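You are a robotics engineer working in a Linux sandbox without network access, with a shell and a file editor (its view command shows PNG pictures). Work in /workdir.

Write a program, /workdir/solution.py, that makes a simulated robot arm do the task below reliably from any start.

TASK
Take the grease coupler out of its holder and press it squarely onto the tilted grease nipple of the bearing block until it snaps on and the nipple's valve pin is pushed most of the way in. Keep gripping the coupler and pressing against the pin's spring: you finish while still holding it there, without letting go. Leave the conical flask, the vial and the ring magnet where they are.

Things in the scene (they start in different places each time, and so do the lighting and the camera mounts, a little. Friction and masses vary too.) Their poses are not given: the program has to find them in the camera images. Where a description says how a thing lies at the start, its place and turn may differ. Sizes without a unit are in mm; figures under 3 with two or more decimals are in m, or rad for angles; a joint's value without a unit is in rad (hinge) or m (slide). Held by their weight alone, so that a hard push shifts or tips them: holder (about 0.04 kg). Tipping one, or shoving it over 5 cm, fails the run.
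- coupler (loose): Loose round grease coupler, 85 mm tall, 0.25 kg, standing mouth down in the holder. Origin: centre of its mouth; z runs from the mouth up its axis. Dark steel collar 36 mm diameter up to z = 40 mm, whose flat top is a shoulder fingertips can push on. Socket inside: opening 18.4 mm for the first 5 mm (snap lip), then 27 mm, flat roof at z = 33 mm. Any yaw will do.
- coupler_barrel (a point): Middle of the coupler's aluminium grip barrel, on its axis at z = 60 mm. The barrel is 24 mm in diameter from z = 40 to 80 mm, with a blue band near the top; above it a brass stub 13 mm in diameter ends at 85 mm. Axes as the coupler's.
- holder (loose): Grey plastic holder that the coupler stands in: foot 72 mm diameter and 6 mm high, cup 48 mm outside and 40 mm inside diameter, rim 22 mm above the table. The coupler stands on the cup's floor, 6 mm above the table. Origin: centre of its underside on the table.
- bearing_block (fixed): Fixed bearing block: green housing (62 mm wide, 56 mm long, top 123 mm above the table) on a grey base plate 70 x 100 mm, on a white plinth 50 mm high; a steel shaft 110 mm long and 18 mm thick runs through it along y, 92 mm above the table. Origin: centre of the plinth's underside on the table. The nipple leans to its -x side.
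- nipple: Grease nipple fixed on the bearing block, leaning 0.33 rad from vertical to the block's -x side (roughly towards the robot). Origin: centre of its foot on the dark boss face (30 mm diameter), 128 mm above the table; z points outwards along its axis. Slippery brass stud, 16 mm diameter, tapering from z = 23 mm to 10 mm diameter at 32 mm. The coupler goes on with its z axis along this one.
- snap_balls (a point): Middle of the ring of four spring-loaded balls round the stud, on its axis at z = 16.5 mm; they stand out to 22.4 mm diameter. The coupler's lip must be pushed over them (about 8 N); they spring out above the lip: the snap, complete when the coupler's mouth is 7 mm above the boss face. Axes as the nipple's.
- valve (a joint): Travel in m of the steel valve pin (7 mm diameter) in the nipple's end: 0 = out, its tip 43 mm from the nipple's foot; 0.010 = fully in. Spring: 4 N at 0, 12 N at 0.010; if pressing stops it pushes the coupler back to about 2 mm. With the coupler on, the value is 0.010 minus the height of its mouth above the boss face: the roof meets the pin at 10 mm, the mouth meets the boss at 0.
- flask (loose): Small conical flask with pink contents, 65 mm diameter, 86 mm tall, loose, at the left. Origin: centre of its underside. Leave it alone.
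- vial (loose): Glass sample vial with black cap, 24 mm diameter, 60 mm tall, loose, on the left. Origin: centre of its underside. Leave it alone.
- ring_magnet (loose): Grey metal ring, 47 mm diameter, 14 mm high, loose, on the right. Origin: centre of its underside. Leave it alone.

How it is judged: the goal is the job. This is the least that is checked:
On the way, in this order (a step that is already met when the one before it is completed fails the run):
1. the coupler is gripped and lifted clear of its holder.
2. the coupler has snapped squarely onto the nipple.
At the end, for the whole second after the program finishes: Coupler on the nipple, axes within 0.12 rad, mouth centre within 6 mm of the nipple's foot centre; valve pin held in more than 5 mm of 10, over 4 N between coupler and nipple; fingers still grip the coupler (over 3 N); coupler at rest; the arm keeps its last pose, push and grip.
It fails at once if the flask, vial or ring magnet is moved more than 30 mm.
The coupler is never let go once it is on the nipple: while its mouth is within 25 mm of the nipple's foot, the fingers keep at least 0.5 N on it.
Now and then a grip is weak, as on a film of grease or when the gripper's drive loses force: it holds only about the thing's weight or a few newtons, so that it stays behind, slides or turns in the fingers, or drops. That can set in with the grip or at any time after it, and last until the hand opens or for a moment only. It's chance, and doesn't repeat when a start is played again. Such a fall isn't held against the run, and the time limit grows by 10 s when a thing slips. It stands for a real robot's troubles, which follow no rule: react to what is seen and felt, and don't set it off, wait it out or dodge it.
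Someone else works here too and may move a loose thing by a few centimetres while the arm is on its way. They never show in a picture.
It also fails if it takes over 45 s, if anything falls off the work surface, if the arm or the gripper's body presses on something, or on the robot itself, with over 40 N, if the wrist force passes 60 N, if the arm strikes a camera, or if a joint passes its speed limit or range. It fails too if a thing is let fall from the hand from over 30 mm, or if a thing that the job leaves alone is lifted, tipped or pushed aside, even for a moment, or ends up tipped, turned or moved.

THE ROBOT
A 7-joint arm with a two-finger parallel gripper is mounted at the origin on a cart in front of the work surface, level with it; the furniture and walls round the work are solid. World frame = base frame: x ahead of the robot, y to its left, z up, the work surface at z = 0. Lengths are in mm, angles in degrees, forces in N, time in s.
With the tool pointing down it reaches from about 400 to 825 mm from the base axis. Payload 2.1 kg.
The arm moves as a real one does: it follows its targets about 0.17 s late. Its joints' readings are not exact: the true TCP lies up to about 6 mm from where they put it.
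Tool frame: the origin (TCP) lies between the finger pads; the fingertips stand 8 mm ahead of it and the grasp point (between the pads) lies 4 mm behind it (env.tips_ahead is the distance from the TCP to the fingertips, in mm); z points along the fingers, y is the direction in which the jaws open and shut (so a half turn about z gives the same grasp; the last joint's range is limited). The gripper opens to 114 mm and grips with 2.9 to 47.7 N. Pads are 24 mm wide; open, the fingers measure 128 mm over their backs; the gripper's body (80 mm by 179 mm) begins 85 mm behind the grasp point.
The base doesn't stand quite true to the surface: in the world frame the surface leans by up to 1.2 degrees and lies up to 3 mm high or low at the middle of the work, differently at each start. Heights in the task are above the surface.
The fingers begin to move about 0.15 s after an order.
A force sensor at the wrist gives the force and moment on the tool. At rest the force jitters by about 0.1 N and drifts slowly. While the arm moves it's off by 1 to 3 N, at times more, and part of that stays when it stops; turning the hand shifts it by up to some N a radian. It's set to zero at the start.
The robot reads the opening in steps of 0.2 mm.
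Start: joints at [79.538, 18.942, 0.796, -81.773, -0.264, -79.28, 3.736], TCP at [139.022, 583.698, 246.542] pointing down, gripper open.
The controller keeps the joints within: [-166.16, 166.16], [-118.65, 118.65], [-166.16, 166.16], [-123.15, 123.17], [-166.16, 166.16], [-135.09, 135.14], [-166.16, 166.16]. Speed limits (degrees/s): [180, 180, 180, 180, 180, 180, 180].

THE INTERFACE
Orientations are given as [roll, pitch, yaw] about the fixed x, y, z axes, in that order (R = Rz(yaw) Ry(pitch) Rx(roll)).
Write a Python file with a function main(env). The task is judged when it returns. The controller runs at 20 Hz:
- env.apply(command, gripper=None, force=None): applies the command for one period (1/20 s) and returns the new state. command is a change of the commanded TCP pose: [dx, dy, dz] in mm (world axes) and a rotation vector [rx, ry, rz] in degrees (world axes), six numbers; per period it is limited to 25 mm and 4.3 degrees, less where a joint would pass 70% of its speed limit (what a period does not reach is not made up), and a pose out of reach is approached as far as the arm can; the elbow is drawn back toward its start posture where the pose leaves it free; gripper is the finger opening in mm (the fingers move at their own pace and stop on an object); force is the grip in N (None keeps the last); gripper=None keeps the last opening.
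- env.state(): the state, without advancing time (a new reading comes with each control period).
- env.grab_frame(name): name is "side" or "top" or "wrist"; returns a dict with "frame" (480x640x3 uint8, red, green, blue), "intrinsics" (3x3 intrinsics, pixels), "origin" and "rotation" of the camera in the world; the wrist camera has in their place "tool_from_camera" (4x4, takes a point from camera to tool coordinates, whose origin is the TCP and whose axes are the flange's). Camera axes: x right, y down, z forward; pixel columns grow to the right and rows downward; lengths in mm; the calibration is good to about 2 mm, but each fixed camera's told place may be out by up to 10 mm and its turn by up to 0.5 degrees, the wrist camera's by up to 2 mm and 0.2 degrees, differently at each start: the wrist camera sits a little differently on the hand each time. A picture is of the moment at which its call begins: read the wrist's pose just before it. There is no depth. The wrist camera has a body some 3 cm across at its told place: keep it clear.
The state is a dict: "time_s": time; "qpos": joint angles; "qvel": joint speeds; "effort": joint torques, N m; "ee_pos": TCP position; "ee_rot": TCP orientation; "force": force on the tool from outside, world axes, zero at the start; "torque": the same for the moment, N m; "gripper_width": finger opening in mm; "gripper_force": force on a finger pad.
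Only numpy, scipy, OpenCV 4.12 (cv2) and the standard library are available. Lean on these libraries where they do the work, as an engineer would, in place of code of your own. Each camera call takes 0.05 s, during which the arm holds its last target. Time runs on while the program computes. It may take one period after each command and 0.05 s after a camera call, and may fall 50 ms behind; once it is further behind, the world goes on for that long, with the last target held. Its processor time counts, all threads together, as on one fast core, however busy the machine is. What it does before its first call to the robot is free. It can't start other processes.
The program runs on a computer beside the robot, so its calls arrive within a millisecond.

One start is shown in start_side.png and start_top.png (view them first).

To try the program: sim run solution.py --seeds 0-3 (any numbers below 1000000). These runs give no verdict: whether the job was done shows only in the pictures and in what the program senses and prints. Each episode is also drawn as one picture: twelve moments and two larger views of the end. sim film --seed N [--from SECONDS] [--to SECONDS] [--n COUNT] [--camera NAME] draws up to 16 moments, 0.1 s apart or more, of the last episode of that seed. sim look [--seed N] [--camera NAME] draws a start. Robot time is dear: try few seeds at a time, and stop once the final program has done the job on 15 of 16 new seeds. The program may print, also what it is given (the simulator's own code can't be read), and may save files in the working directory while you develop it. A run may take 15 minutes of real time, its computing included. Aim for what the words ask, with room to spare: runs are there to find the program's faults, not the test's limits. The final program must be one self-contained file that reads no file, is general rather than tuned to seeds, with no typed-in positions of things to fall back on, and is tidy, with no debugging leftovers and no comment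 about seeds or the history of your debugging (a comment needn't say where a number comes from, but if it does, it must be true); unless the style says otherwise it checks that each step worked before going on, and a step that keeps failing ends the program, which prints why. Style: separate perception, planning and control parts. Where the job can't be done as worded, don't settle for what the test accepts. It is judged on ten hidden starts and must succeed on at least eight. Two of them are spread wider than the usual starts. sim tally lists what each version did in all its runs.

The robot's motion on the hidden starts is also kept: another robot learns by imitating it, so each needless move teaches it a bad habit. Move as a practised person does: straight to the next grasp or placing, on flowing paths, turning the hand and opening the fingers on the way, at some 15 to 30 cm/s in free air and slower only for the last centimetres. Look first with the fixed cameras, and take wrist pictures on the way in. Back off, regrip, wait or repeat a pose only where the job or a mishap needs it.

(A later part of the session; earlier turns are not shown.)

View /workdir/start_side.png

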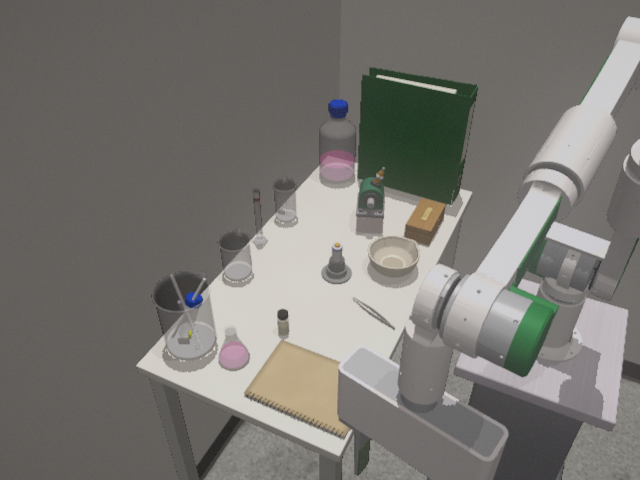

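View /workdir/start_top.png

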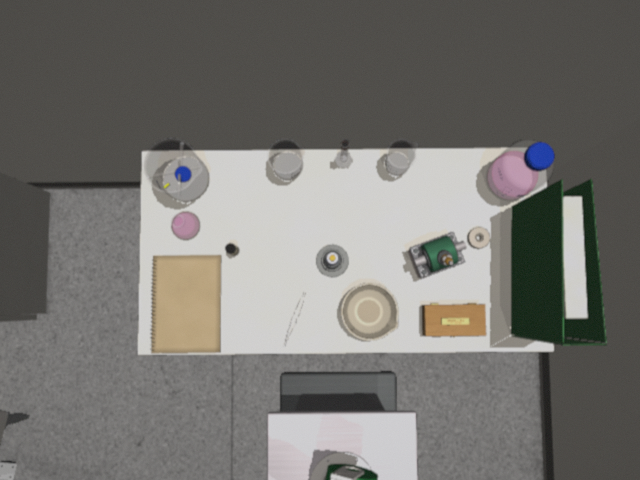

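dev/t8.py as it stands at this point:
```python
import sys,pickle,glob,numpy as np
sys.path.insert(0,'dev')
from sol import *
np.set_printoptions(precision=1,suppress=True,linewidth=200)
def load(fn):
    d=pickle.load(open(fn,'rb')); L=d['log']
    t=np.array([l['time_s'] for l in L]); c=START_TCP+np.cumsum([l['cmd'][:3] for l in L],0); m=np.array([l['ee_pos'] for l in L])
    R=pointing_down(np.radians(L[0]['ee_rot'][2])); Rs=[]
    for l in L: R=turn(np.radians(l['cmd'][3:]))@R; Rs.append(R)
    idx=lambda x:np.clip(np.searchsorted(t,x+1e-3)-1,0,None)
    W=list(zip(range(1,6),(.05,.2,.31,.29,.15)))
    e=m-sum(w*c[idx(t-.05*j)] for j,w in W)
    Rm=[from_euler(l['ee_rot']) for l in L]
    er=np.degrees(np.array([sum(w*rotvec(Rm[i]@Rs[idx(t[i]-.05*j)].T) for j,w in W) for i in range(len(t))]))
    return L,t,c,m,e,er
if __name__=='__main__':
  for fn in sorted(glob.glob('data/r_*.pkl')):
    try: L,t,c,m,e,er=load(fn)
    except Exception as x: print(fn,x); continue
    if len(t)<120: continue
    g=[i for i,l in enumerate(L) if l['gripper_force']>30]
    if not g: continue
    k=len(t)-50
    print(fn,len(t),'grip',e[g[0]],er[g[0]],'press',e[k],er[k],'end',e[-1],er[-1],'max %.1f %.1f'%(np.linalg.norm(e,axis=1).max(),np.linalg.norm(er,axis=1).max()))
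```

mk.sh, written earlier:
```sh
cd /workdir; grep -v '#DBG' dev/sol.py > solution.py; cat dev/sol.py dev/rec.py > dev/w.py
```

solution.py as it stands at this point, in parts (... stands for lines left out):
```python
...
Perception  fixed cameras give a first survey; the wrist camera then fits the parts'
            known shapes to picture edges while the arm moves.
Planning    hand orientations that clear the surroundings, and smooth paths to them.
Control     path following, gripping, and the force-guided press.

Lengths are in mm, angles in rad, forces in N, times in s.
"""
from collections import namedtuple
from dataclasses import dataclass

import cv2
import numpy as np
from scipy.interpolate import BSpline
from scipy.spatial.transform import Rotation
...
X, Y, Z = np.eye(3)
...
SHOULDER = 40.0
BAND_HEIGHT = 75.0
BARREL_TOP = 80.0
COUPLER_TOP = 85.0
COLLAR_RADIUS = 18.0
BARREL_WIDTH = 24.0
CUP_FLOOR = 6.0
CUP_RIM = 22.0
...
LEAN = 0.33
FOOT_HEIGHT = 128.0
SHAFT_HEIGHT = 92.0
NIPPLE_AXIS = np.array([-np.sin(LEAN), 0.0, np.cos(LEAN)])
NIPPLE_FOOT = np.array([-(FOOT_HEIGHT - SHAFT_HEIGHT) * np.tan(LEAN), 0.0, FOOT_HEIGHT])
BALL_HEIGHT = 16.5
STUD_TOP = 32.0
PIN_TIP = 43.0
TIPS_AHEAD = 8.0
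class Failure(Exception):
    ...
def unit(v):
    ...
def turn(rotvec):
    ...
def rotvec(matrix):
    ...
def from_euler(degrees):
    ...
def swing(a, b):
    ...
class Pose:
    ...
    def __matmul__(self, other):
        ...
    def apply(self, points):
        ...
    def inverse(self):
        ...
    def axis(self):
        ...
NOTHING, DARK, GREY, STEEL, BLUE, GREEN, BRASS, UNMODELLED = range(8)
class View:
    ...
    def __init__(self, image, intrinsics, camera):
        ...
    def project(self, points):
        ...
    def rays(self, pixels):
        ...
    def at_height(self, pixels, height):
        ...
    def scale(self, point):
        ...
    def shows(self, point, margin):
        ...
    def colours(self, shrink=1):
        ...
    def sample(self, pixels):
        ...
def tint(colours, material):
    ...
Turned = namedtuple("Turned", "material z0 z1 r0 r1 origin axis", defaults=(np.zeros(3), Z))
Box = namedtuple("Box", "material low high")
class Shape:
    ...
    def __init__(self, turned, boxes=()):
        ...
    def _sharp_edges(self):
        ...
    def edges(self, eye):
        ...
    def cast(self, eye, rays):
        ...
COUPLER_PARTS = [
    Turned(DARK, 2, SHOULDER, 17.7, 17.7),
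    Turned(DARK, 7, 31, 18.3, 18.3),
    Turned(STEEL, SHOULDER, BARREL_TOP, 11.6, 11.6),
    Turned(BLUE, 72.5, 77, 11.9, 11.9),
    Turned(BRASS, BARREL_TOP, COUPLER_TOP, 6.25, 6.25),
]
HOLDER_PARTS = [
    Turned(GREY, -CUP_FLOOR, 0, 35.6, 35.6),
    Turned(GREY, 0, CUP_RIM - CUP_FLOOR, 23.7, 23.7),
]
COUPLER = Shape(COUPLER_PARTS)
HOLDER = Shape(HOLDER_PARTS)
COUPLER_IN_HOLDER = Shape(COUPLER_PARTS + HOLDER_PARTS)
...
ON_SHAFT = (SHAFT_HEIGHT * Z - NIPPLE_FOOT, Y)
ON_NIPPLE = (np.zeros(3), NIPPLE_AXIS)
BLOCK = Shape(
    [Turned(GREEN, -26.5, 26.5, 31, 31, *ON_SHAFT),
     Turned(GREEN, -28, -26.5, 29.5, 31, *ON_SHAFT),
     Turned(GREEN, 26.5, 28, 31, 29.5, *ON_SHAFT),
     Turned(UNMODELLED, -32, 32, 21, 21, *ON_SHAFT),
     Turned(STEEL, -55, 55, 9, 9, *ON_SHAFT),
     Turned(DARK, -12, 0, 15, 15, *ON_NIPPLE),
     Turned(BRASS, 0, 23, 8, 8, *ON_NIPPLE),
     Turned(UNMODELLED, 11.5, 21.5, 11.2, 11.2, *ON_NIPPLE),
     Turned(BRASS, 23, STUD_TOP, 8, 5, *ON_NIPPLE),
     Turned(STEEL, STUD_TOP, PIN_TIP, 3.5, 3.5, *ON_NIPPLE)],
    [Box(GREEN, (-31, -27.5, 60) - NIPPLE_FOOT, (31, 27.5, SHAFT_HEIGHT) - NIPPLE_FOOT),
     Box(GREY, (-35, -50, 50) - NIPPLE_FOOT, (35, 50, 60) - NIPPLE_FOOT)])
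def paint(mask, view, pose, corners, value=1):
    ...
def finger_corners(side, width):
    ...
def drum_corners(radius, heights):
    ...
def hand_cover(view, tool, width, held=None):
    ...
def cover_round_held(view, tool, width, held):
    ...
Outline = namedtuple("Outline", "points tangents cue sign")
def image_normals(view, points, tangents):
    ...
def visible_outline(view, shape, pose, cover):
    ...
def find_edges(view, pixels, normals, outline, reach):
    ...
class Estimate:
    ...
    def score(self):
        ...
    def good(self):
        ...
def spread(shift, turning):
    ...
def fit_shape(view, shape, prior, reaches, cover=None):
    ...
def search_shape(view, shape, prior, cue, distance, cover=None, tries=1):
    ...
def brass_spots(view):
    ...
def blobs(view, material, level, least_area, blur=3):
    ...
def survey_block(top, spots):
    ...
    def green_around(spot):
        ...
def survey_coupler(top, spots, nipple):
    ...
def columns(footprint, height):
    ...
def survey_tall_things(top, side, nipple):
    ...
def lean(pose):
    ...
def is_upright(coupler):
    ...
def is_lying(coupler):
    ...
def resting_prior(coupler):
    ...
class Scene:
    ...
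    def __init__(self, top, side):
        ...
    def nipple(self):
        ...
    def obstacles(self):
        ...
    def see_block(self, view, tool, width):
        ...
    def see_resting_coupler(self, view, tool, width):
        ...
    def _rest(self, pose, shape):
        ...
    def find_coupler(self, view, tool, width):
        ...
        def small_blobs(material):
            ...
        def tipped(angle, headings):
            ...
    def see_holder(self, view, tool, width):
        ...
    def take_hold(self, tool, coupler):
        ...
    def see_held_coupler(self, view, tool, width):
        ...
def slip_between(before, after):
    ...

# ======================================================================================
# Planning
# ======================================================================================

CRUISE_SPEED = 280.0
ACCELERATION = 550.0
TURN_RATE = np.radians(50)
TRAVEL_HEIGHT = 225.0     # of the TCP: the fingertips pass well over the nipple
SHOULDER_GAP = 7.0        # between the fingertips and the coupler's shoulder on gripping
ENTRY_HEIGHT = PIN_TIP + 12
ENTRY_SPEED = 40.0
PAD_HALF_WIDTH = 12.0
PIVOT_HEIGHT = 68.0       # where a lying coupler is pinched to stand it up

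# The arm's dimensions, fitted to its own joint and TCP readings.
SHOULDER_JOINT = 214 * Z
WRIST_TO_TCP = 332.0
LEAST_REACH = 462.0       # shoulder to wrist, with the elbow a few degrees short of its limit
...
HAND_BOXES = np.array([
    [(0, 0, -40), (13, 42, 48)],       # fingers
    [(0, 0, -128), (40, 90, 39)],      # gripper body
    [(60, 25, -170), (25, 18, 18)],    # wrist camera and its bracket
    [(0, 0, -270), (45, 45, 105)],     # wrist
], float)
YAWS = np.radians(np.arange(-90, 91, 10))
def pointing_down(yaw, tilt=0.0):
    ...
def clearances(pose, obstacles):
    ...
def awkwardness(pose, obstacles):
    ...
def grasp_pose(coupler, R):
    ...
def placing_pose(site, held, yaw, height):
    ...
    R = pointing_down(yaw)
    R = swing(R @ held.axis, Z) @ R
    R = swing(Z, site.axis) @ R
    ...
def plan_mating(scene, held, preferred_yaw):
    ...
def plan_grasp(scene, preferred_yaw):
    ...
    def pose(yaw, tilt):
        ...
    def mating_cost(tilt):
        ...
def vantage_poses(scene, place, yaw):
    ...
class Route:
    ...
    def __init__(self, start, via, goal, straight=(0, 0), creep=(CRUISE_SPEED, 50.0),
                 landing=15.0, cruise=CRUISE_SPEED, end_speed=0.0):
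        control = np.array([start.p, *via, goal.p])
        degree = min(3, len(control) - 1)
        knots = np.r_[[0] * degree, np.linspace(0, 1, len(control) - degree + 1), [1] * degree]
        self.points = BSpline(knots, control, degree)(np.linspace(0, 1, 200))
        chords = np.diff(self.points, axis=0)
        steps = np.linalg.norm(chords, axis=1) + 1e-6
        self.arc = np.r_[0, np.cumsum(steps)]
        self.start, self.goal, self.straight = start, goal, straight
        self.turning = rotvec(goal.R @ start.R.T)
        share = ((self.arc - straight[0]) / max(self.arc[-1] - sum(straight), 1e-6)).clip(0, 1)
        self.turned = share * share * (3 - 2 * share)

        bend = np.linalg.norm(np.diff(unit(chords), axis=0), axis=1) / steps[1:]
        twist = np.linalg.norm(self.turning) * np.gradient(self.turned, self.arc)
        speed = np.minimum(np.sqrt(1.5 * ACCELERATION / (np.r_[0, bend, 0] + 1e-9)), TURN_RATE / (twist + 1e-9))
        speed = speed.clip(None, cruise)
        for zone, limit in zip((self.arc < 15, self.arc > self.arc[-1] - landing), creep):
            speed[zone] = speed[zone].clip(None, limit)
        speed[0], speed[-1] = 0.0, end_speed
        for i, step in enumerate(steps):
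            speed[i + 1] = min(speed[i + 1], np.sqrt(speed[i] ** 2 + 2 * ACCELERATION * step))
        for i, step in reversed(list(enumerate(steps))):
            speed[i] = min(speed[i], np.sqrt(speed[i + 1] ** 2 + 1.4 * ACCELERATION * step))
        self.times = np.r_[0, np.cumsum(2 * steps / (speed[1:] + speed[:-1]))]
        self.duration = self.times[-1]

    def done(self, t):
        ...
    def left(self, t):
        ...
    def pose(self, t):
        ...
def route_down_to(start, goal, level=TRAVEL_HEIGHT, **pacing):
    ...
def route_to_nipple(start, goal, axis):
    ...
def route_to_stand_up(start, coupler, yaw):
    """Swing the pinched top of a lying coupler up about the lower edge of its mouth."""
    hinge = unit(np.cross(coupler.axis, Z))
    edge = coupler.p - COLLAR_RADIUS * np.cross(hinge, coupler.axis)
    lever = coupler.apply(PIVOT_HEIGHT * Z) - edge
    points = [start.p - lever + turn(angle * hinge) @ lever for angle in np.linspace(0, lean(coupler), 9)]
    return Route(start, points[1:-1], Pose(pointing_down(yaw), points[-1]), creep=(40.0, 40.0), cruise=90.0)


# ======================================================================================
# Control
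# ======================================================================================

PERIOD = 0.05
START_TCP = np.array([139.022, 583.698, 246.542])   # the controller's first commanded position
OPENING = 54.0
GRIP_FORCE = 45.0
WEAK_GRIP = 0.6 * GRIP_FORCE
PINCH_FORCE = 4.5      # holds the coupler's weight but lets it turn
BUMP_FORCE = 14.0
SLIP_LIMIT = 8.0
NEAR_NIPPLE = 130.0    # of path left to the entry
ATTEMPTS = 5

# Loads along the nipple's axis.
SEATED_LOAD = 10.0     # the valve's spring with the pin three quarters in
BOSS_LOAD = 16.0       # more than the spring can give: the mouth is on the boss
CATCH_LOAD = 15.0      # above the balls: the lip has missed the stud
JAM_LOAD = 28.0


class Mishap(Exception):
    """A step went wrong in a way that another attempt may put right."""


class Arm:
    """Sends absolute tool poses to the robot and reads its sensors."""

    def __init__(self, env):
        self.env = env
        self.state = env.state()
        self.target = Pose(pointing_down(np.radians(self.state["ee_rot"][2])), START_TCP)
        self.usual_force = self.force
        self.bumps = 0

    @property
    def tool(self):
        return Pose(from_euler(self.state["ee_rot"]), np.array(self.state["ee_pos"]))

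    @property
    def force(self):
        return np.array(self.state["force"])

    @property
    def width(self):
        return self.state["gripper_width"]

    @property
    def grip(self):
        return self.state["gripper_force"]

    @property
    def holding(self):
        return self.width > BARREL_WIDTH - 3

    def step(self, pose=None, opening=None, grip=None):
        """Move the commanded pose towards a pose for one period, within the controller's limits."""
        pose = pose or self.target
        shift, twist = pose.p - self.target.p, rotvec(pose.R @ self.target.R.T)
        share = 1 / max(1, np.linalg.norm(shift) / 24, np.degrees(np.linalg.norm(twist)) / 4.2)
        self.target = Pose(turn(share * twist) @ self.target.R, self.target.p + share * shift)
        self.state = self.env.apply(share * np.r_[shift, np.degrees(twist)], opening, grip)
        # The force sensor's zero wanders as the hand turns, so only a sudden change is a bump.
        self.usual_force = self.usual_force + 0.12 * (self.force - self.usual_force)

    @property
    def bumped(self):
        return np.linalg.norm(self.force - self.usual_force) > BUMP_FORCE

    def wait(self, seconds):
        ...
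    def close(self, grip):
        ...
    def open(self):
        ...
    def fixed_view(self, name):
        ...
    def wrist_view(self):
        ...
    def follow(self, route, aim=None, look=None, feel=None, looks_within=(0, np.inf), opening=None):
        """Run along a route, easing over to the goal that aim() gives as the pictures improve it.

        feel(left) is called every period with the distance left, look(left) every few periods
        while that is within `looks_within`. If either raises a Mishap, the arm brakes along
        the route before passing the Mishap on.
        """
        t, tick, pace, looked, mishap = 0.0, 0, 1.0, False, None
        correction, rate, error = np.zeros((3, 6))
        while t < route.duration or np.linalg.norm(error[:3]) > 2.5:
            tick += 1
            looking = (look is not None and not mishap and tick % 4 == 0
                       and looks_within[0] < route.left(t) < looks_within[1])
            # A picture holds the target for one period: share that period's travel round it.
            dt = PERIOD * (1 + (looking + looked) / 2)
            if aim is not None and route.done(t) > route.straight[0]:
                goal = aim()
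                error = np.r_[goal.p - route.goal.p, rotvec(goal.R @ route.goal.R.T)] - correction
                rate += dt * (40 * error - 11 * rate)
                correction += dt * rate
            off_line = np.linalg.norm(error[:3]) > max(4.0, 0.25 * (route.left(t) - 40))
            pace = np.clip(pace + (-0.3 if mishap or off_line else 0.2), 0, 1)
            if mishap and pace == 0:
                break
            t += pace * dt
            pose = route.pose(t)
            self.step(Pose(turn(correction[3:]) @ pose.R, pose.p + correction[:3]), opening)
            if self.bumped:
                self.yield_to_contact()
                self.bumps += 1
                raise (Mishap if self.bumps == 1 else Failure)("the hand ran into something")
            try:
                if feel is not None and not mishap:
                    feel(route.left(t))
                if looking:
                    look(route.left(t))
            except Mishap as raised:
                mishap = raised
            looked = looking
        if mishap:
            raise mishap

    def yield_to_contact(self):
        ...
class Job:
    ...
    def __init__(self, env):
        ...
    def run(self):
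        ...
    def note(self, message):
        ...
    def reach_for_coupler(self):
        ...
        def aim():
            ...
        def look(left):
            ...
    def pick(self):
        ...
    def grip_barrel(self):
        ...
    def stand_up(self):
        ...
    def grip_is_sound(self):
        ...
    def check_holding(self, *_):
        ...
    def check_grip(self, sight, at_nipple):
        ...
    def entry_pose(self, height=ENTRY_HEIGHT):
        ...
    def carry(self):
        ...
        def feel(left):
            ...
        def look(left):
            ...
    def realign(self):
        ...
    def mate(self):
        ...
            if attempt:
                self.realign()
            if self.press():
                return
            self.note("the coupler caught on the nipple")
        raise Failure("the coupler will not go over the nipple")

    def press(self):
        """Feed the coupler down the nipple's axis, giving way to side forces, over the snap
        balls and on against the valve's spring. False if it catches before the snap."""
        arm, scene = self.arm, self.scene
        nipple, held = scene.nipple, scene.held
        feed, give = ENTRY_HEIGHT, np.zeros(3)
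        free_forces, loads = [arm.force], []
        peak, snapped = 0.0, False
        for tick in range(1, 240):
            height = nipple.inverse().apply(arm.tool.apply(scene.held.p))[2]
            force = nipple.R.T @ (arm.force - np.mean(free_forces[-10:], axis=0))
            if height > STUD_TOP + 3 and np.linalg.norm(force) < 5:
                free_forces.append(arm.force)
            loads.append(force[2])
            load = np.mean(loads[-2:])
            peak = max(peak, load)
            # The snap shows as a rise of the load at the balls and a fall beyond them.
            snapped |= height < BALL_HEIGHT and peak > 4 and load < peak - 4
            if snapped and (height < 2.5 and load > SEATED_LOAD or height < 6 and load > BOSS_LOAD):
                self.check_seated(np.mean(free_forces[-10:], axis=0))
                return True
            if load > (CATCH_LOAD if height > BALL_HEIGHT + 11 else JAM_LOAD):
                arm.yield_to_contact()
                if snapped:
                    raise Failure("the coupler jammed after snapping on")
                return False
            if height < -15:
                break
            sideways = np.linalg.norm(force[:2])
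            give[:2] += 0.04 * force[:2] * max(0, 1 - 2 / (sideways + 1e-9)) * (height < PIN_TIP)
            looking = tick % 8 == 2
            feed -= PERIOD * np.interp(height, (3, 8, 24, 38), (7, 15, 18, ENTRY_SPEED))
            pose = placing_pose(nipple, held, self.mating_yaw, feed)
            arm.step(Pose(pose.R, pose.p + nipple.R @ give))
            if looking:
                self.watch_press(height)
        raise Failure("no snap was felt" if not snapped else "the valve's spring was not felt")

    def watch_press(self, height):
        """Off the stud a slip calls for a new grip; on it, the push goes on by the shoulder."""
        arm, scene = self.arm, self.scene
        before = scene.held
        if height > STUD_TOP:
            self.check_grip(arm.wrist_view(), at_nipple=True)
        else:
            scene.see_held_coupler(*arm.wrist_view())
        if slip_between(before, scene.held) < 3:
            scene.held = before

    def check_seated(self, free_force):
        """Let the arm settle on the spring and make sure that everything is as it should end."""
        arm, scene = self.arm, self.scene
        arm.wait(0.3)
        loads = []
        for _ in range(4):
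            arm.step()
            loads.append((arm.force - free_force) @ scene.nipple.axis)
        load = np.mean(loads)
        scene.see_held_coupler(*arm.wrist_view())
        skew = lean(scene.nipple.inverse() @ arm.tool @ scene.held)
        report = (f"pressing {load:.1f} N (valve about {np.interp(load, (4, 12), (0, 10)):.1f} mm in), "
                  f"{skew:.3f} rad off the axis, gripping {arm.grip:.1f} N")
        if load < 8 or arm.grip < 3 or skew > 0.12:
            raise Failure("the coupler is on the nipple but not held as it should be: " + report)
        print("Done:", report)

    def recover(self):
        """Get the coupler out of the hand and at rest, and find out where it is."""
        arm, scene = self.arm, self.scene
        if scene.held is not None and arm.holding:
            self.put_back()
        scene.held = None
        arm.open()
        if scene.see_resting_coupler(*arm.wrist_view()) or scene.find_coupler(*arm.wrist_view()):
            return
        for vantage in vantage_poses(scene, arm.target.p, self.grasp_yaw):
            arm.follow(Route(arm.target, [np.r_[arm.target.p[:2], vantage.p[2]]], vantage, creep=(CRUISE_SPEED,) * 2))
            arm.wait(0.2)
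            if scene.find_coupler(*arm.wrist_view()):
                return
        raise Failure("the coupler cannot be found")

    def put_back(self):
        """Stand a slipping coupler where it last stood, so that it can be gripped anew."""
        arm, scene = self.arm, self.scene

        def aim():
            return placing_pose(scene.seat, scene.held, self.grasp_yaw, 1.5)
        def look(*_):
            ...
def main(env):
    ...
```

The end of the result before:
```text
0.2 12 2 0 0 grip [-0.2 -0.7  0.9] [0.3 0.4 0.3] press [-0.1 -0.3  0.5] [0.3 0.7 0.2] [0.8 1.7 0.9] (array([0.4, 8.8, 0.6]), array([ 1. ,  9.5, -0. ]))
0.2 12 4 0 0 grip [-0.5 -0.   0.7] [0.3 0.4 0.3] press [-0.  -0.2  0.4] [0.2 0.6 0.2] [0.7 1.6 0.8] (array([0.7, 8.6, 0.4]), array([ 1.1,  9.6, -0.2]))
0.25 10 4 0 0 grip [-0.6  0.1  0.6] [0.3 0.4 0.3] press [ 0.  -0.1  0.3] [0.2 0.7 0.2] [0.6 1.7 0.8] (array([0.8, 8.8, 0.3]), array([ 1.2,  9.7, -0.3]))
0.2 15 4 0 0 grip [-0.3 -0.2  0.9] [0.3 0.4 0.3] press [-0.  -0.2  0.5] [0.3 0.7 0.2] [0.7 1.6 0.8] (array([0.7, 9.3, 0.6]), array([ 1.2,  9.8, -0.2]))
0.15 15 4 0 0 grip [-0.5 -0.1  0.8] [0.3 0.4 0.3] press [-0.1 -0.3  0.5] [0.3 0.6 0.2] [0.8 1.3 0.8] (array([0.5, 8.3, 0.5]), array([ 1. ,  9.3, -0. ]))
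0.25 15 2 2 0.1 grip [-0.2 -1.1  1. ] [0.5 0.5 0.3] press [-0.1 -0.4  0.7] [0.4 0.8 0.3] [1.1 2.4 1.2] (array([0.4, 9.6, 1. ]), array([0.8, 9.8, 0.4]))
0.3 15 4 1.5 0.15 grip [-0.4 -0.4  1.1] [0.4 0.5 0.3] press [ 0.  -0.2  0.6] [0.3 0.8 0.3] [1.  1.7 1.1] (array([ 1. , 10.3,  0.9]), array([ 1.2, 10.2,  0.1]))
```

```bash
cd /workdir && cp dev/sol.py dev/sol_v16.py && python - <<'E'
s=open('dev/sol.py').read()
def rep(a,b):
    global s
    assert s.count(a)==1,(s.count(a),a)
    s=s.replace(a,b)
rep("from collections import namedtuple","from collections import deque, namedtuple")
rep("TURN_RATE = np.radians(50)\n","TURN_RATE = np.radians(50)\nLAST_JOINT_RATE = np.radians(65)\n")
rep("""        speed = speed.clip(None, cruise)
""","""        # The last joint makes the hand's turn and undoes the base's.
        azimuth = np.unwrap(np.arctan2(self.points[:, 1], self.points[:, 0]))
        spin = abs(np.gradient(self.turning[2] * self.turned - azimuth, self.arc))
        speed = np.minimum(speed, LAST_JOINT_RATE / (spin + 1e-9)).clip(None, cruise)
""")
rep("""OPENING = 54.0
""","""STILL_TO_COME = (1.0, 0.95, 0.75, 0.44, 0.15, 0.0)  # share of a command, period by period after it
OPENING = 54.0
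""")
rep("""        self.usual_force = self.force
        self.bumps""","""        self.sent = deque(maxlen=len(STILL_TO_COME))
        self.usual_force = self.force
        self.bumps""")
rep("""opening, grip)
        # The force""","""opening, grip)
        self.sent.append((self.state["time_s"], share * np.r_[shift, twist]))
        # The force""")
rep("""    @property
    def bumped(self):""","""    def account_for_lost_motion(self):
        \"\"\"The controller drops what the joints cannot do in a period. In free air, draw the record
        of the commanded pose towards where the arm is heading, trusting slow motion most.\"\"\"
        ages = PERIOD * np.arange(len(STILL_TO_COME))
        lead = sum(np.interp(self.state["time_s"] - time, ages, STILL_TO_COME) * move for time, move in self.sent)
        tool, target = self.tool, self.target
        error = np.r_[tool.p - target.p, rotvec(tool.R @ target.R.T)] + lead
        error *= 0.2 / (1 + (np.linalg.norm(lead[:3]) / 12) ** 4)
        self.target = Pose(turn(error[3:]) @ target.R, target.p + error[:3])

    @property
    def bumped(self):""")
rep("""("the hand ran into something")
""","""("the hand ran into something")
            self.account_for_lost_motion()
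""")
a=s.index("    def press(self):"); b=s.index("    def recover(self):")
s=s[:a]+'''    def press(self):
        """Feed the coupler down the nipple's axis, giving way to side forces, over the snap
        balls and on against the valve's spring. False if it catches before the snap."""
        arm, scene = self.arm, self.scene
        nipple, held = scene.nipple, scene.held
        mouth = ENTRY_HEIGHT * Z   # where it is commanded to be, in the nipple's frame
        free_forces, loads = [arm.force], []
        peak, snapped = 0.0, False
        for tick in range(1, 240):
            height = self.on_nipple(scene.held).p[2]
            if slip_between(held, scene.held) > 3:
                # Go on from where the slip has left the mouth; off the stud, return to the axis.
                held = scene.held
                mouth = nipple.inverse().apply(arm.target.apply(held.p)) * (1 if height < STUD_TOP else Z)
            height = self.on_nipple(held).p[2]
            free_force = np.mean(free_forces[-10:], axis=0)
            force = nipple.R.T @ (arm.force - free_force)
            if height > STUD_TOP + 3 and np.linalg.norm(force) < 5:
                free_forces.append(arm.force)
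            loads.append(force[2])
            load = np.mean(loads[-2:])
            peak = max(peak, load)
            # The snap shows as a rise of the load at the balls and a fall beyond them.
            snapped |= height < BALL_HEIGHT and peak > 4 and load < peak - 4
            print('press',round(arm.state['time_s'],2),mouth.round(1),round(height,1),force.round(1),int(snapped),round(lean(self.on_nipple(held)),3)) #DBG
            pressed = snapped and (height < 2.5 and load > SEATED_LOAD or height < 6 and load > BOSS_LOAD)
            if pressed and lean(self.on_nipple(held)) < SKEW_LIMIT and self.is_seated(free_force):
                return True
            if load > (CATCH_LOAD if height > BALL_HEIGHT + 11 else JAM_LOAD):
                arm.yield_to_contact()
                if snapped:
                    raise Failure("the coupler jammed after snapping on")
                return False
            if height < -15:
                break
            if height > PIN_TIP:
                arm.account_for_lost_motion()
            else:
                mouth[:2] += 0.04 * force[:2] * max(0, 1 - 2 / (np.linalg.norm(force[:2]) + 1e-9))
            if not pressed:
                mouth[2] -= PERIOD * np.interp(height, (3, 8, 24, 38), (7, 15, 18, ENTRY_SPEED))
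            # A coupler that has turned in the fingers is eased square again about its mouth.
            square = placing_pose(nipple, held, self.mating_yaw, 0.0).R
            R = turn(0.2 * rotvec(square @ arm.target.R.T)) @ arm.target.R
            arm.step(Pose(R, nipple.apply(mouth) - R @ held.p))
            if tick % 8 == 2:
                self.watch_press(height)
        raise Failure("the coupler will not seat squarely on the valve" if snapped else "no snap was felt")

    def on_nipple(self, held):
        """Pose, in the nipple's frame, of a coupler that is held so."""
        return self.scene.nipple.inverse() @ self.arm.tool @ held

    def watch_press(self, height):
        """Off the stud a slip may call for a new grip; on it, the push goes on by the shoulder."""
        sight = self.arm.wrist_view()
        if height > STUD_TOP:
            self.check_grip(sight, at_nipple=True)
        else:
            self.scene.see_held_coupler(*sight)

    def is_seated(self, free_force):
        """Let the arm settle on the spring and see whether everything is as it should end."""
        arm, scene = self.arm, self.scene
        arm.wait(0.3)
        loads = []
        for _ in range(4):
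            arm.step()
            loads.append((arm.force - free_force) @ scene.nipple.axis)
        load = np.mean(loads)
        scene.see_held_coupler(*arm.wrist_view())
        coupler = self.on_nipple(scene.held)
        report = (f"pressing {load:.1f} N (valve about {np.interp(load, (4, 12), (0, 10)):.1f} mm in), "
                  f"{lean(coupler):.3f} rad off the axis, gripping {arm.grip:.1f} N")
        if arm.grip < 3:
            raise Failure("the grip has failed on the nipple, where it must not be renewed: " + report)
        if load < 8.5 or coupler.p[2] > 6 or lean(coupler) > SKEW_LIMIT:
            self.note("not seated yet: " + report)
            return False
        print("Done:", report)
        return True

'''+s[b:]
rep("""            height = self.on_nipple(scene.held).p[2]
            if slip_between(held, scene.held) > 3:
                # Go on from where the slip has left the mouth; off the stud, return to the axis.
                held = scene.held
                mouth = nipple.inverse().apply(arm.target.apply(held.p)) * (1 if height < STUD_TOP else Z)
""","""            if slip_between(held, scene.held) > 3:
                # Go on from where the slip has left the mouth; off the stud, return to the axis.
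                held = scene.held
                mouth = nipple.inverse().apply(arm.target.apply(held.p))
                if self.on_nipple(held).p[2] > STUD_TOP:
                    mouth[:2] = 0.0
""")
rep("SLIP_LIMIT = 8.0\n","SLIP_LIMIT = 8.0\nSKEW_LIMIT = 0.07\n")
open('dev/sol.py','w').write(s)
E
sh dev/mk.sh; python -m pyflakes solution.py; sim run dev/w.py --seeds 103 | grep -v held; python dev/t8.py | grep 769d
```

```text
seed 103: ran (13.72 s, 0.07 s of it while the program computed)
  peaks (forces smoothed over 0.04 s; joint_speed as a share of its limit): {'wrist_N': 10.12, 'joint_speed': 0.56}
  printed:
    pick 2.17 0 [500.   73.3   4. ]
    pick 2.42 0 [500.2  73.9   3.8]
    pick 2.67 0 [500.9  74.3   5.4]
    pick 2.92 0 [501.2  74.3   4.9]
    pick 3.17 0 [501.1  74.4   3.5]
    pick 3.42 0 [501.1  74.7   2.7]
    grip 0.0 [ 1.2  0.4 53.4] 23.256 44.99721420853689 [ 0.1 -0.3 -0.9]
    press 8.03 [ 0.  0. 55.] 59.9 [0. 0. 0.] 0 0.009
    press 8.12 [ 0.  0. 53.] 56.6 [-0.8 -0.1 -1. ] 0 0.008
    press 8.18 [ 0.  0. 51.] 55.3 [-0.  -0.5  0.1] 0 0.008
    press 8.28 [ 0.  0. 49.] 52.5 [ 0.3  0.2 -0.4] 0 0.006
    press 8.32 [ 0.  0. 47.] 51.3 [-0.   0.1 -0. ] 0 0.006
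    press 8.38 [ 0.  0. 45.] 49.9 [-0.  -0.6  0.6] 0 0.005
    press 8.43 [ 0.  0. 43.] 48.3 [ 0.7 -0.5  0. ] 0 0.005
    press 8.47 [ 0.  0. 41.] 46.6 [ 0.7  0.2 -0. ] 0 0.004
    press 8.53 [ 0.  0. 39.] 44.9 [ 0.7  1.1 -0. ] 0 0.003
    press 8.57 [ 0.  0. 37.] 43.1 [-0.4  0.  -0.1] 0 0.003
    press 8.62 [ 0.  0. 35.] 41.3 [ 0.   0.4 -0.6] 0 0.002
    press 8.72 [ 0.  0. 33.] 37.8 [-0.1  0.  -0.3] 0 0.001
    press 8.78 [ 0.  0. 31.] 36.4 [ 0.3  0.4 -0.1] 0 0.001
    press 8.82 [ 0.   0.  29.1] 35.0 [-0.2  0.6 -0.9] 0 0.001
    press 8.88 [ 0.   0.  27.4] 33.4 [-0.1  0.2 -0.3] 0 0.001
    press 8.93 [ 0.   0.  25.7] 31.6 [-0.1  0.5 -0.6] 0 0.0
    press 8.97 [ 0.   0.  24.2] 29.8 [0.1 0.8 0.2] 0 0.0
    press 9.03 [ 0.   0.  22.9] 28.1 [0.6 0.1 0. ] 0 0.0
    press 9.07 [ 0.   0.  21.7] 26.5 [ 0.9  0.2 -0.1] 0 0.0
    press 9.18 [ 0.   0.  20.6] 23.8 [-0.2  0.3 -1. ] 0 0.0
    press 9.22 [ 0.   0.  19.7] 22.9 [ 0.3  0.1 -0.5] 0 0.0
    press 9.28 [ 0.   0.  18.8] 22.0 [ 0.5 -0.  -0.2] 0 0.0
    press 9.32 [ 0.   0.  17.9] 21.1 [-0.   0.2 -0.3] 0 0.0
    press 9.38 [ 0.  0. 17.] 20.2 [-0.1  0.3 -0.5] 0 0.0
    press 9.43 [ 0.   0.  16.2] 19.3 [-0.3  0.2 -0.9] 0 0.0
    press 9.47 [ 0.   0.  15.3] 18.5 [-0.2  0.  -0.8] 0 0.0
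    press 9.53 [ 0.   0.  14.5] 17.6 [-0.3 -0.6 -1.2] 0 0.0
    press 9.62 [ 0.   0.  13.6] 16.0 [-0.5 -0.1 -0.2] 0 0.0
    press 9.68 [ 0.   0.  12.8] 15.6 [-0.3 -0.1  0.4] 0 0.001
    press 9.72 [ 0.  0. 12.] 15.2 [-0.3  0.7  1.6] 0 0.001
    press 9.78 [ 0.   0.  11.2] 15.0 [-0.4  1.3  4.2] 0 0.001
    press 9.82 [ 0.   0.  10.3] 14.8 [-0.4  2.3  8. ] 0 0.001
    press 9.88 [-0.   0.   9.5] 14.6 [-0.8  2.8 10.5] 0 0.001
    press 9.93 [-0.   0.   8.7] 14.3 [ 0.1  3.2 11.2] 0 0.002
    press 9.97 [-0.   0.1  7.9] 14.0 [-0.1  3.3 12.1] 0 0.003
    press 10.07 [-0.   0.1  7.1] 12.6 [0.3 2.8 8.1] 0 0.003
    press 10.12 [-0.   0.2  6.3] 11.1 [-0.3  1.7  4.5] 1 0.003
    press 10.18 [-0.   0.2  5.5] 9.1 [0.1 0.7 2.3] 1 0.002
    press 10.22 [-0.   0.2  4.8] 7.9 [-0.5  0.2  2.2] 1 0.002
    press 10.28 [-0.   0.2  4. ] 6.8 [-0.8 -0.8  0.5] 1 0.002
    press 10.32 [-0.   0.2  3.4] 5.3 [-0.3 -1.3 -2.5] 1 0.001
    press 10.38 [-0.   0.2  2.8] 4.2 [-0.2 -0.5 -1.9] 1 0.001
    press 10.43 [-0.   0.2  2.4] 3.7 [-0.9 -1.3 -2.4] 1 0.001
    press 10.53 [-0.   0.2  2. ] 2.8 [-0.5 -1.4 -1.7] 1 0.002
    press 10.57 [-0.   0.2  1.6] 2.7 [-0.9 -1.1 -0.5] 1 0.002
    press 10.62 [-0.   0.2  1.3] 2.6 [-1.3 -0.7  0.9] 1 0.001
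    press 10.68 [-0.   0.2  0.9] 2.5 [-1.  -0.   2.1] 1 0.001
    press 10.72 [-0.   0.2  0.6] 2.4 [-0.9  0.4  3.2] 1 0.001
    press 10.78 [-0.   0.2  0.2] 2.2 [-0.7  1.   4.5] 1 0.001
    press 10.82 [-0.   0.2 -0.1] 2.0 [-1.1  1.   5.3] 1 0.001
    press 10.88 [-0.   0.2 -0.5] 1.7 [-0.4  1.   5.8] 1 0.001
    press 10.97 [-0.   0.2 -0.8] 1.1 [-0.2  1.   6.6] 1 0.002
    press 11.03 [-0.   0.2 -1.2] 0.8 [-0.6  1.   7.1] 1 0.002
    press 11.07 [-0.   0.2 -1.5] 0.4 [-0.6  0.9  6.7] 1 0.002
    press 11.12 [-0.   0.2 -1.9] 0.1 [-0.2  0.6  7.2] 1 0.002
    press 11.18 [-0.   0.2 -2.2] -0.3 [-0.5  0.5  7.9] 1 0.002
    press 11.22 [-0.   0.2 -2.6] -0.6 [-0.8  0.5  7.6] 1 0.002
    press 11.28 [-0.   0.2 -2.9] -0.9 [-0.7  0.2  7.9] 1 0.002
    press 11.32 [-0.   0.2 -3.3] -1.2 [-0.8  0.4  8.4] 1 0.002
    press 11.43 [-0.   0.2 -3.6] -1.7 [-0.8  0.7  8.6] 1 0.002
    press 11.47 [-0.   0.2 -4. ] -1.9 [-1.1  0.8  8.8] 1 0.002
    press 11.53 [-0.   0.2 -4.3] -2.1 [-0.8  0.7  9. ] 1 0.002
    press 11.57 [-0.   0.2 -4.7] -2.3 [-1.2  1.   9.2] 1 0.002
    press 11.62 [-0.   0.2 -5. ] -2.6 [-1.   1.   9.3] 1 0.002
    press 11.68 [-0.   0.2 -5.4] -2.8 [-1.2  0.6  9.4] 1 0.002
    press 11.72 [-0.   0.2 -5.7] -3.1 [-1.2  0.9  9.4] 1 0.002
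    press 11.78 [-0.   0.2 -6.1] -3.3 [-1.3  0.8  9.9] 1 0.002
    press 11.88 [-0.   0.2 -6.4] -3.8 [-1.2  0.6 10.2] 1 0.002
    Done: pressing 10.9 N (valve about 8.6 mm in), 0.001 rad off the axis, gripping 45.0 N
    data/r_769d8586.pkl
seed 103 drawn, picture: /workdir/pics/film_43_103.png
1 run
data/r_769d8586.pkl 214 grip [-0.4  0.2 -1.5] [-0.1  0.1 -0. ] press [-0.1  0.9  0.1] [ 0.   0.1 -0.3] end [-0.6 -0.2  1.2] [ 0.   0.  -0.5] max 5.6 0.9
```

```bash
cd /workdir && python - <<'E'
import sys; sys.path.insert(0,'/workdir/dev')
from t8 import *
L,t,c,m,e,er=load('/workdir/data/r_769d8586.pkl')
for i in range(len(t)):
    if abs(np.array(L[i]['qvel'])).max()>72: print('%.2f'%t[i],L[i]['cmd'],e[i],np.array(L[i]['qvel']))
E
cat > dev/inj4.py <<'E'

_apply=_Rec.apply
_state={'weak':0}
def _inject(s,c,g=None,f=None):
    st=s.e.state(); s.h=getattr(s,'h',0)
    if st['gripper_force']>30 or s.h: s.h+=1
    if 25<=s.h<30: c=np.array(c)*0.75
    if _state['weak']:
        _state['weak']+=1
        if 10<_state['weak']<45: f=3.2
        elif _state['weak']==45: f=45.
    return _apply(s,c,g,f)
_Rec.apply=_inject
_press=Job.press
def _p(self):
    if not hasattr(self,'once'):
        self.once=1; _state['weak']=1; b=self.scene.block; b.pose=Pose(b.pose.R,b.pose.p+b.pose.R@turn(-LEAN*Y)@(4.5,0,0))
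    return _press(self)
Job.press=_p
E
cat dev/w.py dev/inj4.py > dev/wi.py; sim run dev/wi.py --seeds 101 | grep -v pick
```

```text
6.22 [-0.8 -8.2  1.1 -0.3 -0.5  2.3] [-0.7  2.   2.5] [-15.   -4.4  -8.7  -1.3  10.1   6.4 -78.8]
6.28 [ -1.3 -12.6   1.4  -0.4  -0.7   3.4] [-0.7  1.4  2.5] [-16.7  -3.8  -9.4  -0.4  11.2   5.9 -76.1]
6.38 [ -1.3 -13.    1.3  -0.4  -0.7   3.4] [-1.   0.9  2.3] [-15.1  -1.7 -13.6  -0.1  11.7   4.3 -77.1]
6.47 [-0.9 -9.1  0.7 -0.3 -0.4  2.2] [-3.1 -1.   0.8] [-19.3   0.4 -10.9  -0.1  15.3   3.6 -82.9]
6.53 [ -1.4 -14.3   0.8  -0.4  -0.7   3.3] [-4.3 -1.3  0.1] [-18.6   0.4 -12.    2.1  18.5   1.3 -79.1]
6.62 [ -1.5 -15.2   0.5  -0.4  -0.6   3.2] [-4.1 -0.2  0.5] [-17.3   3.8 -14.5   5.6  17.7  -0.1 -81. ]
6.72 [ -1.1 -11.6  -0.2  -0.2  -0.4   2. ] [-4.1  0.2  0.7] [-23.    8.2 -10.8   8.2  22.6  -0.7 -88.8]
6.78 [ -1.6 -18.2  -1.   -0.3  -0.5   2.7] [-3.4  0.8  0.8] [-26.8  10.8  -8.    9.9  25.5  -3.7 -83.6]
6.97 [-0.3 -8.4 -2.4 -0.1 -0.1  0.6] [-3.4  1.6  0.4] [-32.4  15.6  -5.8  11.3  25.   -4.5 -75. ]
seed 101: ran (12.25 s, 0.05 s of it while the program computed)
  peaks (forces smoothed over 0.04 s; joint_speed as a share of its limit): {'wrist_N': 10.39, 'joint_speed': 0.22}
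  printed:
    grip 0.0 [ 1.8  0.8 53.1] 23.256 44.99912494327873 [-0.   0.3 -1.2]
    held 4.7 [ 1.   0.5 54.8] [-1.3 -0. ] [ 448.7 -206.5  128. ] 0 (1, 0.93, 94) 23.3 45.0
    held 4.95 [ 1.1  0.4 54.9] [-1.3 -0. ] [ 448.7 -206.5  128. ] 0 (1, 0.97, 96) 23.3 45.0
    held 5.2 [ 1.1  0.4 55. ] [-1.4 -0. ] [ 448.7 -206.5  128. ] 0 (1, 0.95, 98) 23.3 45.0
    held 5.45 [ 1.1  0.4 54.9] [-1.3 -0. ] [ 448.7 -206.5  128. ] 0 (1, 0.92, 96) 23.3 45.0
    held 5.7 [ 1.2  0.4 55. ] [-1.4 -0. ] [ 448.7 -206.5  128. ] 0 (1, 0.94, 93) 23.3 45.0
    held 5.95 [ 1.1  0.4 55. ] [-1.4 -0. ] [ 448.7 -206.5  128. ] 0 (1, 0.93, 92) 23.3 45.0
    held 6.2 [ 1.1  0.4 55. ] [-1.4 -0. ] [ 448.7 -206.5  128. ] 0 (1, 0.95, 94) 23.3 45.0
    held 6.45 [ 1.1  0.4 54.9] [-1.3 -0. ] [ 442.  -210.5  123.2] 1 (1, 0.92, 95) 23.3 45.0
    held 6.7 [ 1.1  0.5 54.8] [-1.3 -0. ] [ 442.8 -209.7  123.4] 2 (1, 0.95, 94) 23.3 45.0
    held 6.95 [ 1.   0.4 54.9] [-1.3 -0. ] [ 443.5 -209.   123.9] 3 (1, 0.89, 93) 23.3 45.0
    held 7.2 [ 1.1  0.4 55. ] [-1.4 -0. ] [ 443.8 -208.6  124.2] 4 (1, 0.95, 98) 23.3 45.0
    press 7.2 [ 0.  0. 55.] 59.7 [0. 0. 0.] 0 0.012
    press 7.3 [ 0.  0. 53.] 54.0 [-1.1 -0.4 -0.2] 0 0.011
    held 7.35 [ 1.   0.4 55. ] [-1.3 -0. ] [ 448.1 -208.2  126. ] 5 (1, 0.97, 99) 23.3 45.0
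    press 7.35 [ 0.  0. 51.] 52.3 [-1.9  0.1  0.4] 0 0.011
    press 7.45 [ 0.  0. 49.] 49.1 [-0.5 -0.6 -0.8] 0 0.011
    press 7.5 [ 0.  0. 47.] 48.0 [ 0.5 -0.5 -0.6] 0 0.011
    press 7.55 [ 0.  0. 45.] 47.0 [ 0.4 -0.4  0.2] 0 0.009
    press 7.6 [ 0.  0. 43.] 46.0 [0.4 0.1 0.4] 0 0.008
    press 7.65 [ 0.  0. 41.] 45.1 [ 0.3 -0.8 -0. ] 0 0.006
    press 7.7 [ 0.  0. 39.] 43.8 [0.4 0.1 0.4] 0 0.005
    press 7.75 [ 0.  0. 37.] 42.3 [ 0.2 -0.1 -0.5] 0 0.005
    held 7.8 [ 0.7  0.4 55.3] [-1.2 -0. ] [ 448.1 -208.2  126. ] 5 (1, 0.93, 95) 23.9 3.2
    press 7.8 [ 0.  0. 35.] 40.6 [ 0.4 -0.7  0.4] 0 0.005
    press 7.9 [ 0.  0. 33.] 36.9 [ 0.4 -0.5 -0.2] 0 0.004
    press 7.95 [ 0.   0.  31.1] 35.5 [-0.6  0.1  0.4] 0 0.004
    press 8.0 [ 0.   0.  29.3] 34.0 [0.5 0.6 0.3] 0 0.003
    press 8.05 [ 0.   0.  27.6] 32.3 [-0.2  0.6 -0.3] 0 0.003
    press 8.1 [ 0.  0. 26.] 30.6 [-0.1  0.8  5.4] 0 0.003
    press 8.15 [ 0.   0.  24.6] 29.7 [ 1.3 -0.1  2. ] 0 0.002
    press 8.2 [ 0.   0.  23.3] 27.6 [ 0.4 -0.3 -0.1] 0 0.002
    press 8.25 [ 0.   0.  22.1] 25.5 [ 0.6  0.5 -0.6] 0 0.003
    press 8.35 [ 0.   0.  21.1] 23.2 [ 1.6 -0.1  0. ] 0 0.002
    press 8.4 [ 0.   0.  20.2] 22.1 [ 0.6  0.3 -0.6] 0 0.003
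    press 8.45 [ 0.   0.  19.3] 21.1 [0.7 0.  0.6] 0 0.002
    press 8.5 [ 0.   0.  18.4] 20.5 [ 0.8 -0.1  0.6] 0 0.002
    press 8.55 [ 0.   0.  17.6] 19.5 [ 0.2 -0.4  0.2] 0 0.004
    press 8.6 [ 0.   0.  16.7] 19.0 [0.5 0.1 3.5] 0 0.005
    press 8.65 [ 0.   0.  15.9] 18.6 [0.5 0.5 5.5] 0 0.004
    press 8.7 [-5.6  0.4 14.6] 17.8 [1.1 0.5 7.6] 0 0.093
    press 8.8 [-5.6  0.4 13.8] 16.8 [1.7 0.3 9.5] 0 0.089
    press 8.85 [-5.6  0.4 13. ] 16.0 [2.1 0.2 9. ] 0 0.085
    press 8.9 [-5.6  0.4 12.1] 14.8 [1.5 0.  8.7] 0 0.077
    press 8.95 [-5.6  0.4 11.3] 14.1 [ 2.1 -0.  12.4] 0 0.069
    press 9.0 [-5.6  0.4 10.5] 13.8 [ 2.1  0.6 14.4] 0 0.059
    press 9.05 [-5.6  0.4  9.7] 12.9 [ 1.9  0.3 10.7] 0 0.049
    press 9.1 [-5.6  0.4  8.9] 11.3 [ 1.8 -0.2  5.5] 1 0.042
    press 9.15 [-7.3  0.4 12.4] 13.9 [ 2.1 -0.2  2.7] 1 0.077
    press 9.25 [-7.3  0.4 11.5] 11.5 [ 1.2 -1.8  0.3] 1 0.069
    press 9.3 [-7.3  0.4 10.8] 10.3 [ 1.1 -1.6 -2.3] 1 0.064
    press 9.35 [-7.3  0.4 10. ] 9.4 [ 1.  -1.5 -3.6] 1 0.058
    press 9.4 [-7.3  0.4  9.2] 9.0 [ 0.8 -1.7 -1.8] 1 0.051
    press 9.45 [-7.3  0.4  8.5] 8.7 [ 1.  -1.4 -1. ] 1 0.043
    press 9.5 [-7.3  0.4  7.7] 8.2 [ 1.5 -1.  -1.5] 1 0.036
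    press 9.55 [-7.3  0.4  7. ] 7.8 [ 1.2 -1.1 -0.9] 1 0.029
    press 9.6 [-7.3  0.4  6.2] 7.4 [ 1.  -1.1  0.7] 1 0.024
    press 9.7 [-7.3  0.4  5.5] 6.9 [1.  0.5 4.6] 1 0.016
    press 9.75 [-7.3  0.4  4.9] 6.7 [0.3 0.2 5.9] 1 0.013
    press 9.8 [-7.3  0.4  4.2] 6.3 [0.5 0.3 7.4] 1 0.011
    press 9.85 [-7.3  0.4  3.6] 5.8 [-0.6  0.6  7.9] 1 0.009
    press 9.9 [-7.3  0.4  3. ] 5.4 [-0.1  0.7  7.6] 1 0.007
    press 9.95 [-7.3  0.4  2.5] 5.0 [0.  0.8 7.6] 1 0.005
    press 10.0 [-7.3  0.4  2. ] 4.5 [1.4 0.9 8.6] 1 0.002
    press 10.05 [-7.3  0.4  1.5] 4.0 [0.  0.9 7.8] 1 0.002
    press 10.15 [-7.3  0.4  1.1] 2.8 [0.4 0.9 8.5] 1 0.001
    press 10.2 [-7.3  0.4  0.7] 2.3 [0.4 0.5 8.9] 1 0.001
    press 10.25 [-7.3  0.4  0.4] 1.8 [0.7 0.8 8.8] 1 0.001
    press 10.3 [-7.3  0.4  0. ] 1.4 [0.5 0.8 9.8] 1 0.001
    press 10.35 [-7.3  0.4 -0.3] 1.1 [ 0.5  1.1 10. ] 1 0.001
    press 10.4 [-7.3  0.4 -0.7] 0.8 [ 0.5  0.9 10.3] 1 0.001
    Done: pressing 10.8 N (valve about 8.5 mm in), 0.067 rad off the axis, gripping 46.5 N
    data/r_897400d3.pkl
seed 101 drawn, picture: /workdir/pics/film_44_101.png
1 run
```

```bash
cd /workdir && python dev/t7.py data/r_897400d3.pkl | tail -12
```

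View /workdir/m.png

```text
6.45 H True [ 1.04  0.41 54.95] [-1.31] [(0.9, 0.92, 95)] [ 442.78 -209.73  123.39] [(0.77, 0.96, 151)] 0.011
6.70 H True [ 1.06  0.45 54.81] [-1.31] [(0.9, 1.0, 94)] [ 443.48 -209.01  123.88] [(0.95, 0.96, 142)] 0.011
6.95 H True [ 1.04  0.44 54.91] [-1.33] [(0.89, 0.88, 93)] [ 443.76 -208.63  124.24] [(0.94, 1.0, 114)] 0.010
7.20 H True [ 1.08  0.37 55.02] [-1.41] [(0.93, 0.96, 98)] [ 443.9  -208.52  124.45] [(0.91, 0.99, 100)] 0.010
7.35 H True [ 0.98  0.39 55.05] [-1.33] [(0.94, 1.0, 99)] [ 444.02 -208.55  124.57] [(0.91, 1.0, 95)] 0.009
7.80 H True [ 0.72  0.45 55.28] [-1.21] [(0.9, 0.96, 95)] [ 444.14 -208.55  124.77] [(0.86, 0.89, 76)] 0.009
8.25 H True [-1.8   0.43 55.09] [1.41] [(0.85, 1.0, 88)] [ 444.16 -208.57  124.97] [(0.89, 0.95, 76)] 0.009
8.70 H True [-4.5   0.34 55.53] [3.93] [(0.72, 0.92, 76)] [ 444.12 -208.54  125.05] [(0.88, 0.9, 89)] 0.009
9.15 H True [-6.    0.46 51.2 ] [6.24] [(0.56, 0.88, 58), (0.55, 0.88, 57), (0.15, 0.24, 12), (0.28, 0.29, 29), (0.13, 0.22, 10), (0.21, 0.17, 22), (0.12, 0.27, 9), (0.74, 0.92, 76)] [ 444.37 -208.49  125.11] [(0.91, 0.95, 73)] 0.038
9.60 H True [-3.95  0.05 50.87] [3.64] [(0.66, 0.79, 69), (0.66, 0.71, 68), (0.15, 0.08, 11), (0.35, 0.21, 38), (0.09, 0.04, 7), (0.34, 0.04, 34), (0.24, 0.04, 18), (0.62, 0.88, 66), (0.1, 0.0, 9)] [ 444.63 -208.42  125.12] [(0.88, 0.95, 72)] 0.042
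10.05 H True [-3.82  0.46 51.12] [2.96] [(0.92, 0.92, 94)] [ 444.78 -208.34  125.11] [(0.86, 0.93, 70)] 0.009
10.90 H True [-3.61  0.41 51.28] [2.46] [(0.92, 0.96, 93)] [ 444.81 -208.34  125.06] [(0.86, 0.95, 67)] 0.009
```

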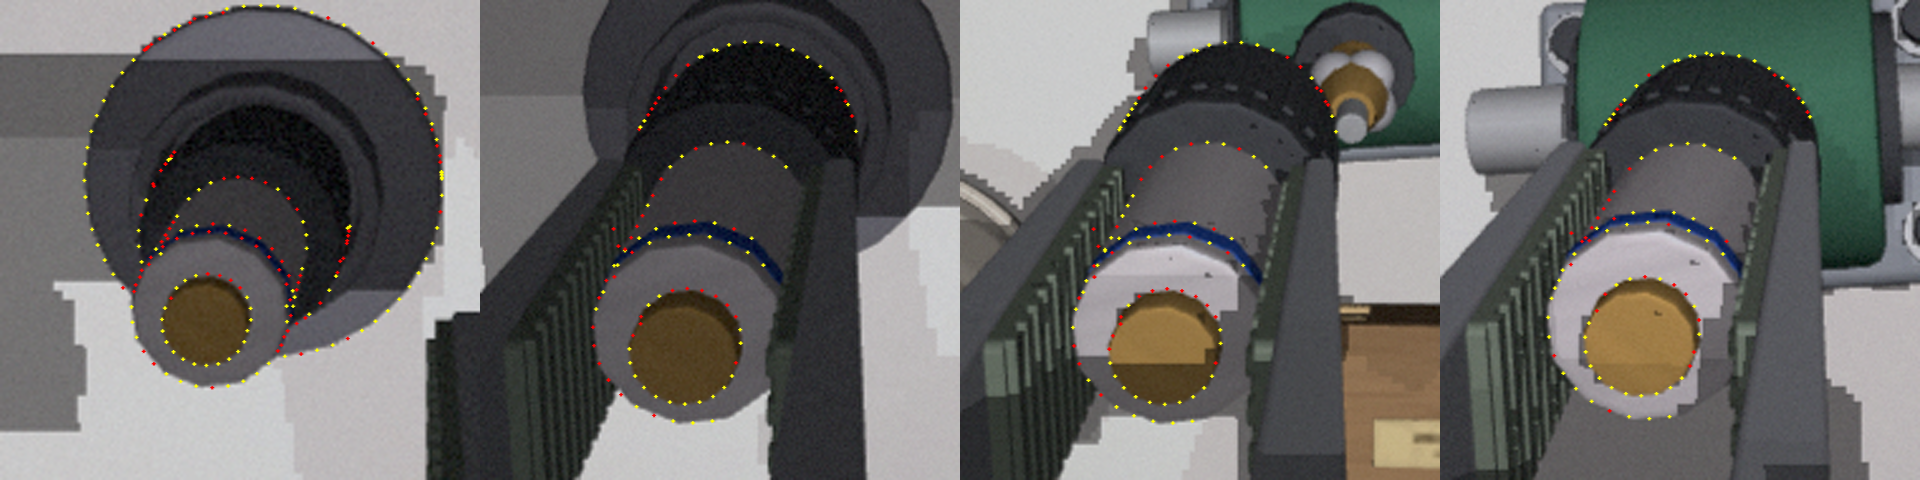

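```bash
cd /workdir && sed -i 's/slip_between(held, scene.held) > 3:/slip_between(held, scene.held) > 2:/; s/^SKEW_LIMIT = 0.07/SKEW_LIMIT = 0.06/' dev/sol.py && sh dev/mk.sh && grep -n "DBG\|dbg" solution.py; sim run solution.py --seeds 200-207 | grep -v drawn
```

```text
seed 200: ran (12.26 s, 0.06 s of it while the program computed)
  peaks (forces smoothed over 0.04 s; joint_speed as a share of its limit): {'wrist_N': 10.77, 'joint_speed': 0.28}
  printed:
    Done: pressing 10.9 N (valve about 8.7 mm in), 0.003 rad off the axis, gripping 45.0 N
seed 201: ran (14.01 s, 0.06 s of it while the program computed)
  peaks (forces smoothed over 0.04 s; joint_speed as a share of its limit): {'wrist_N': 11.34, 'joint_speed': 0.24}
  printed:
    Done: pressing 11.2 N (valve about 9.0 mm in), 0.015 rad off the axis, gripping 45.0 N
seed 202: ran (12.56 s, 0.06 s of it while the program computed)
  peaks (forces smoothed over 0.04 s; joint_speed as a share of its limit): {'wrist_N': 10.4, 'joint_speed': 0.25}
  printed:
    Done: pressing 10.9 N (valve about 8.6 mm in), 0.005 rad off the axis, gripping 45.0 N
seed 203: ran (18.41 s, 0.06 s of it while the program computed)
  peaks (forces smoothed over 0.04 s; joint_speed as a share of its limit): {'wrist_N': 9.95, 'joint_speed': 0.25}
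  printed:
    6.1 s: the grip has gone weak (14.3 N)
    Done: pressing 11.0 N (valve about 8.8 mm in), 0.012 rad off the axis, gripping 45.0 N
seed 204: ran (11.96 s, 0.06 s of it while the program computed)
  peaks (forces smoothed over 0.04 s; joint_speed as a share of its limit): {'wrist_N': 10.09, 'joint_speed': 0.27}
  printed:
    Done: pressing 10.9 N (valve about 8.7 mm in), 0.004 rad off the axis, gripping 45.0 N
seed 205: ran (12.72 s, 0.07 s of it while the program computed)
  peaks (forces smoothed over 0.04 s; joint_speed as a share of its limit): {'wrist_N': 9.67, 'joint_speed': 0.32}
  printed:
    Done: pressing 10.8 N (valve about 8.4 mm in), 0.001 rad off the axis, gripping 45.0 N
seed 206: ran (12.65 s, 0.05 s of it while the program computed)
  peaks (forces smoothed over 0.04 s; joint_speed as a share of its limit): {'wrist_N': 11.13, 'joint_speed': 0.24}
  printed:
    Done: pressing 11.0 N (valve about 8.8 mm in), 0.012 rad off the axis, gripping 41.9 N
seed 207: ran (12.41 s, 0.06 s of it while the program computed)
  peaks (forces smoothed over 0.04 s; joint_speed as a share of its limit): {'wrist_N': 10.98, 'joint_speed': 0.32}
  printed:
    Done: pressing 11.1 N (valve about 8.8 mm in), 0.001 rad off the axis, gripping 45.0 N
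8 run
```

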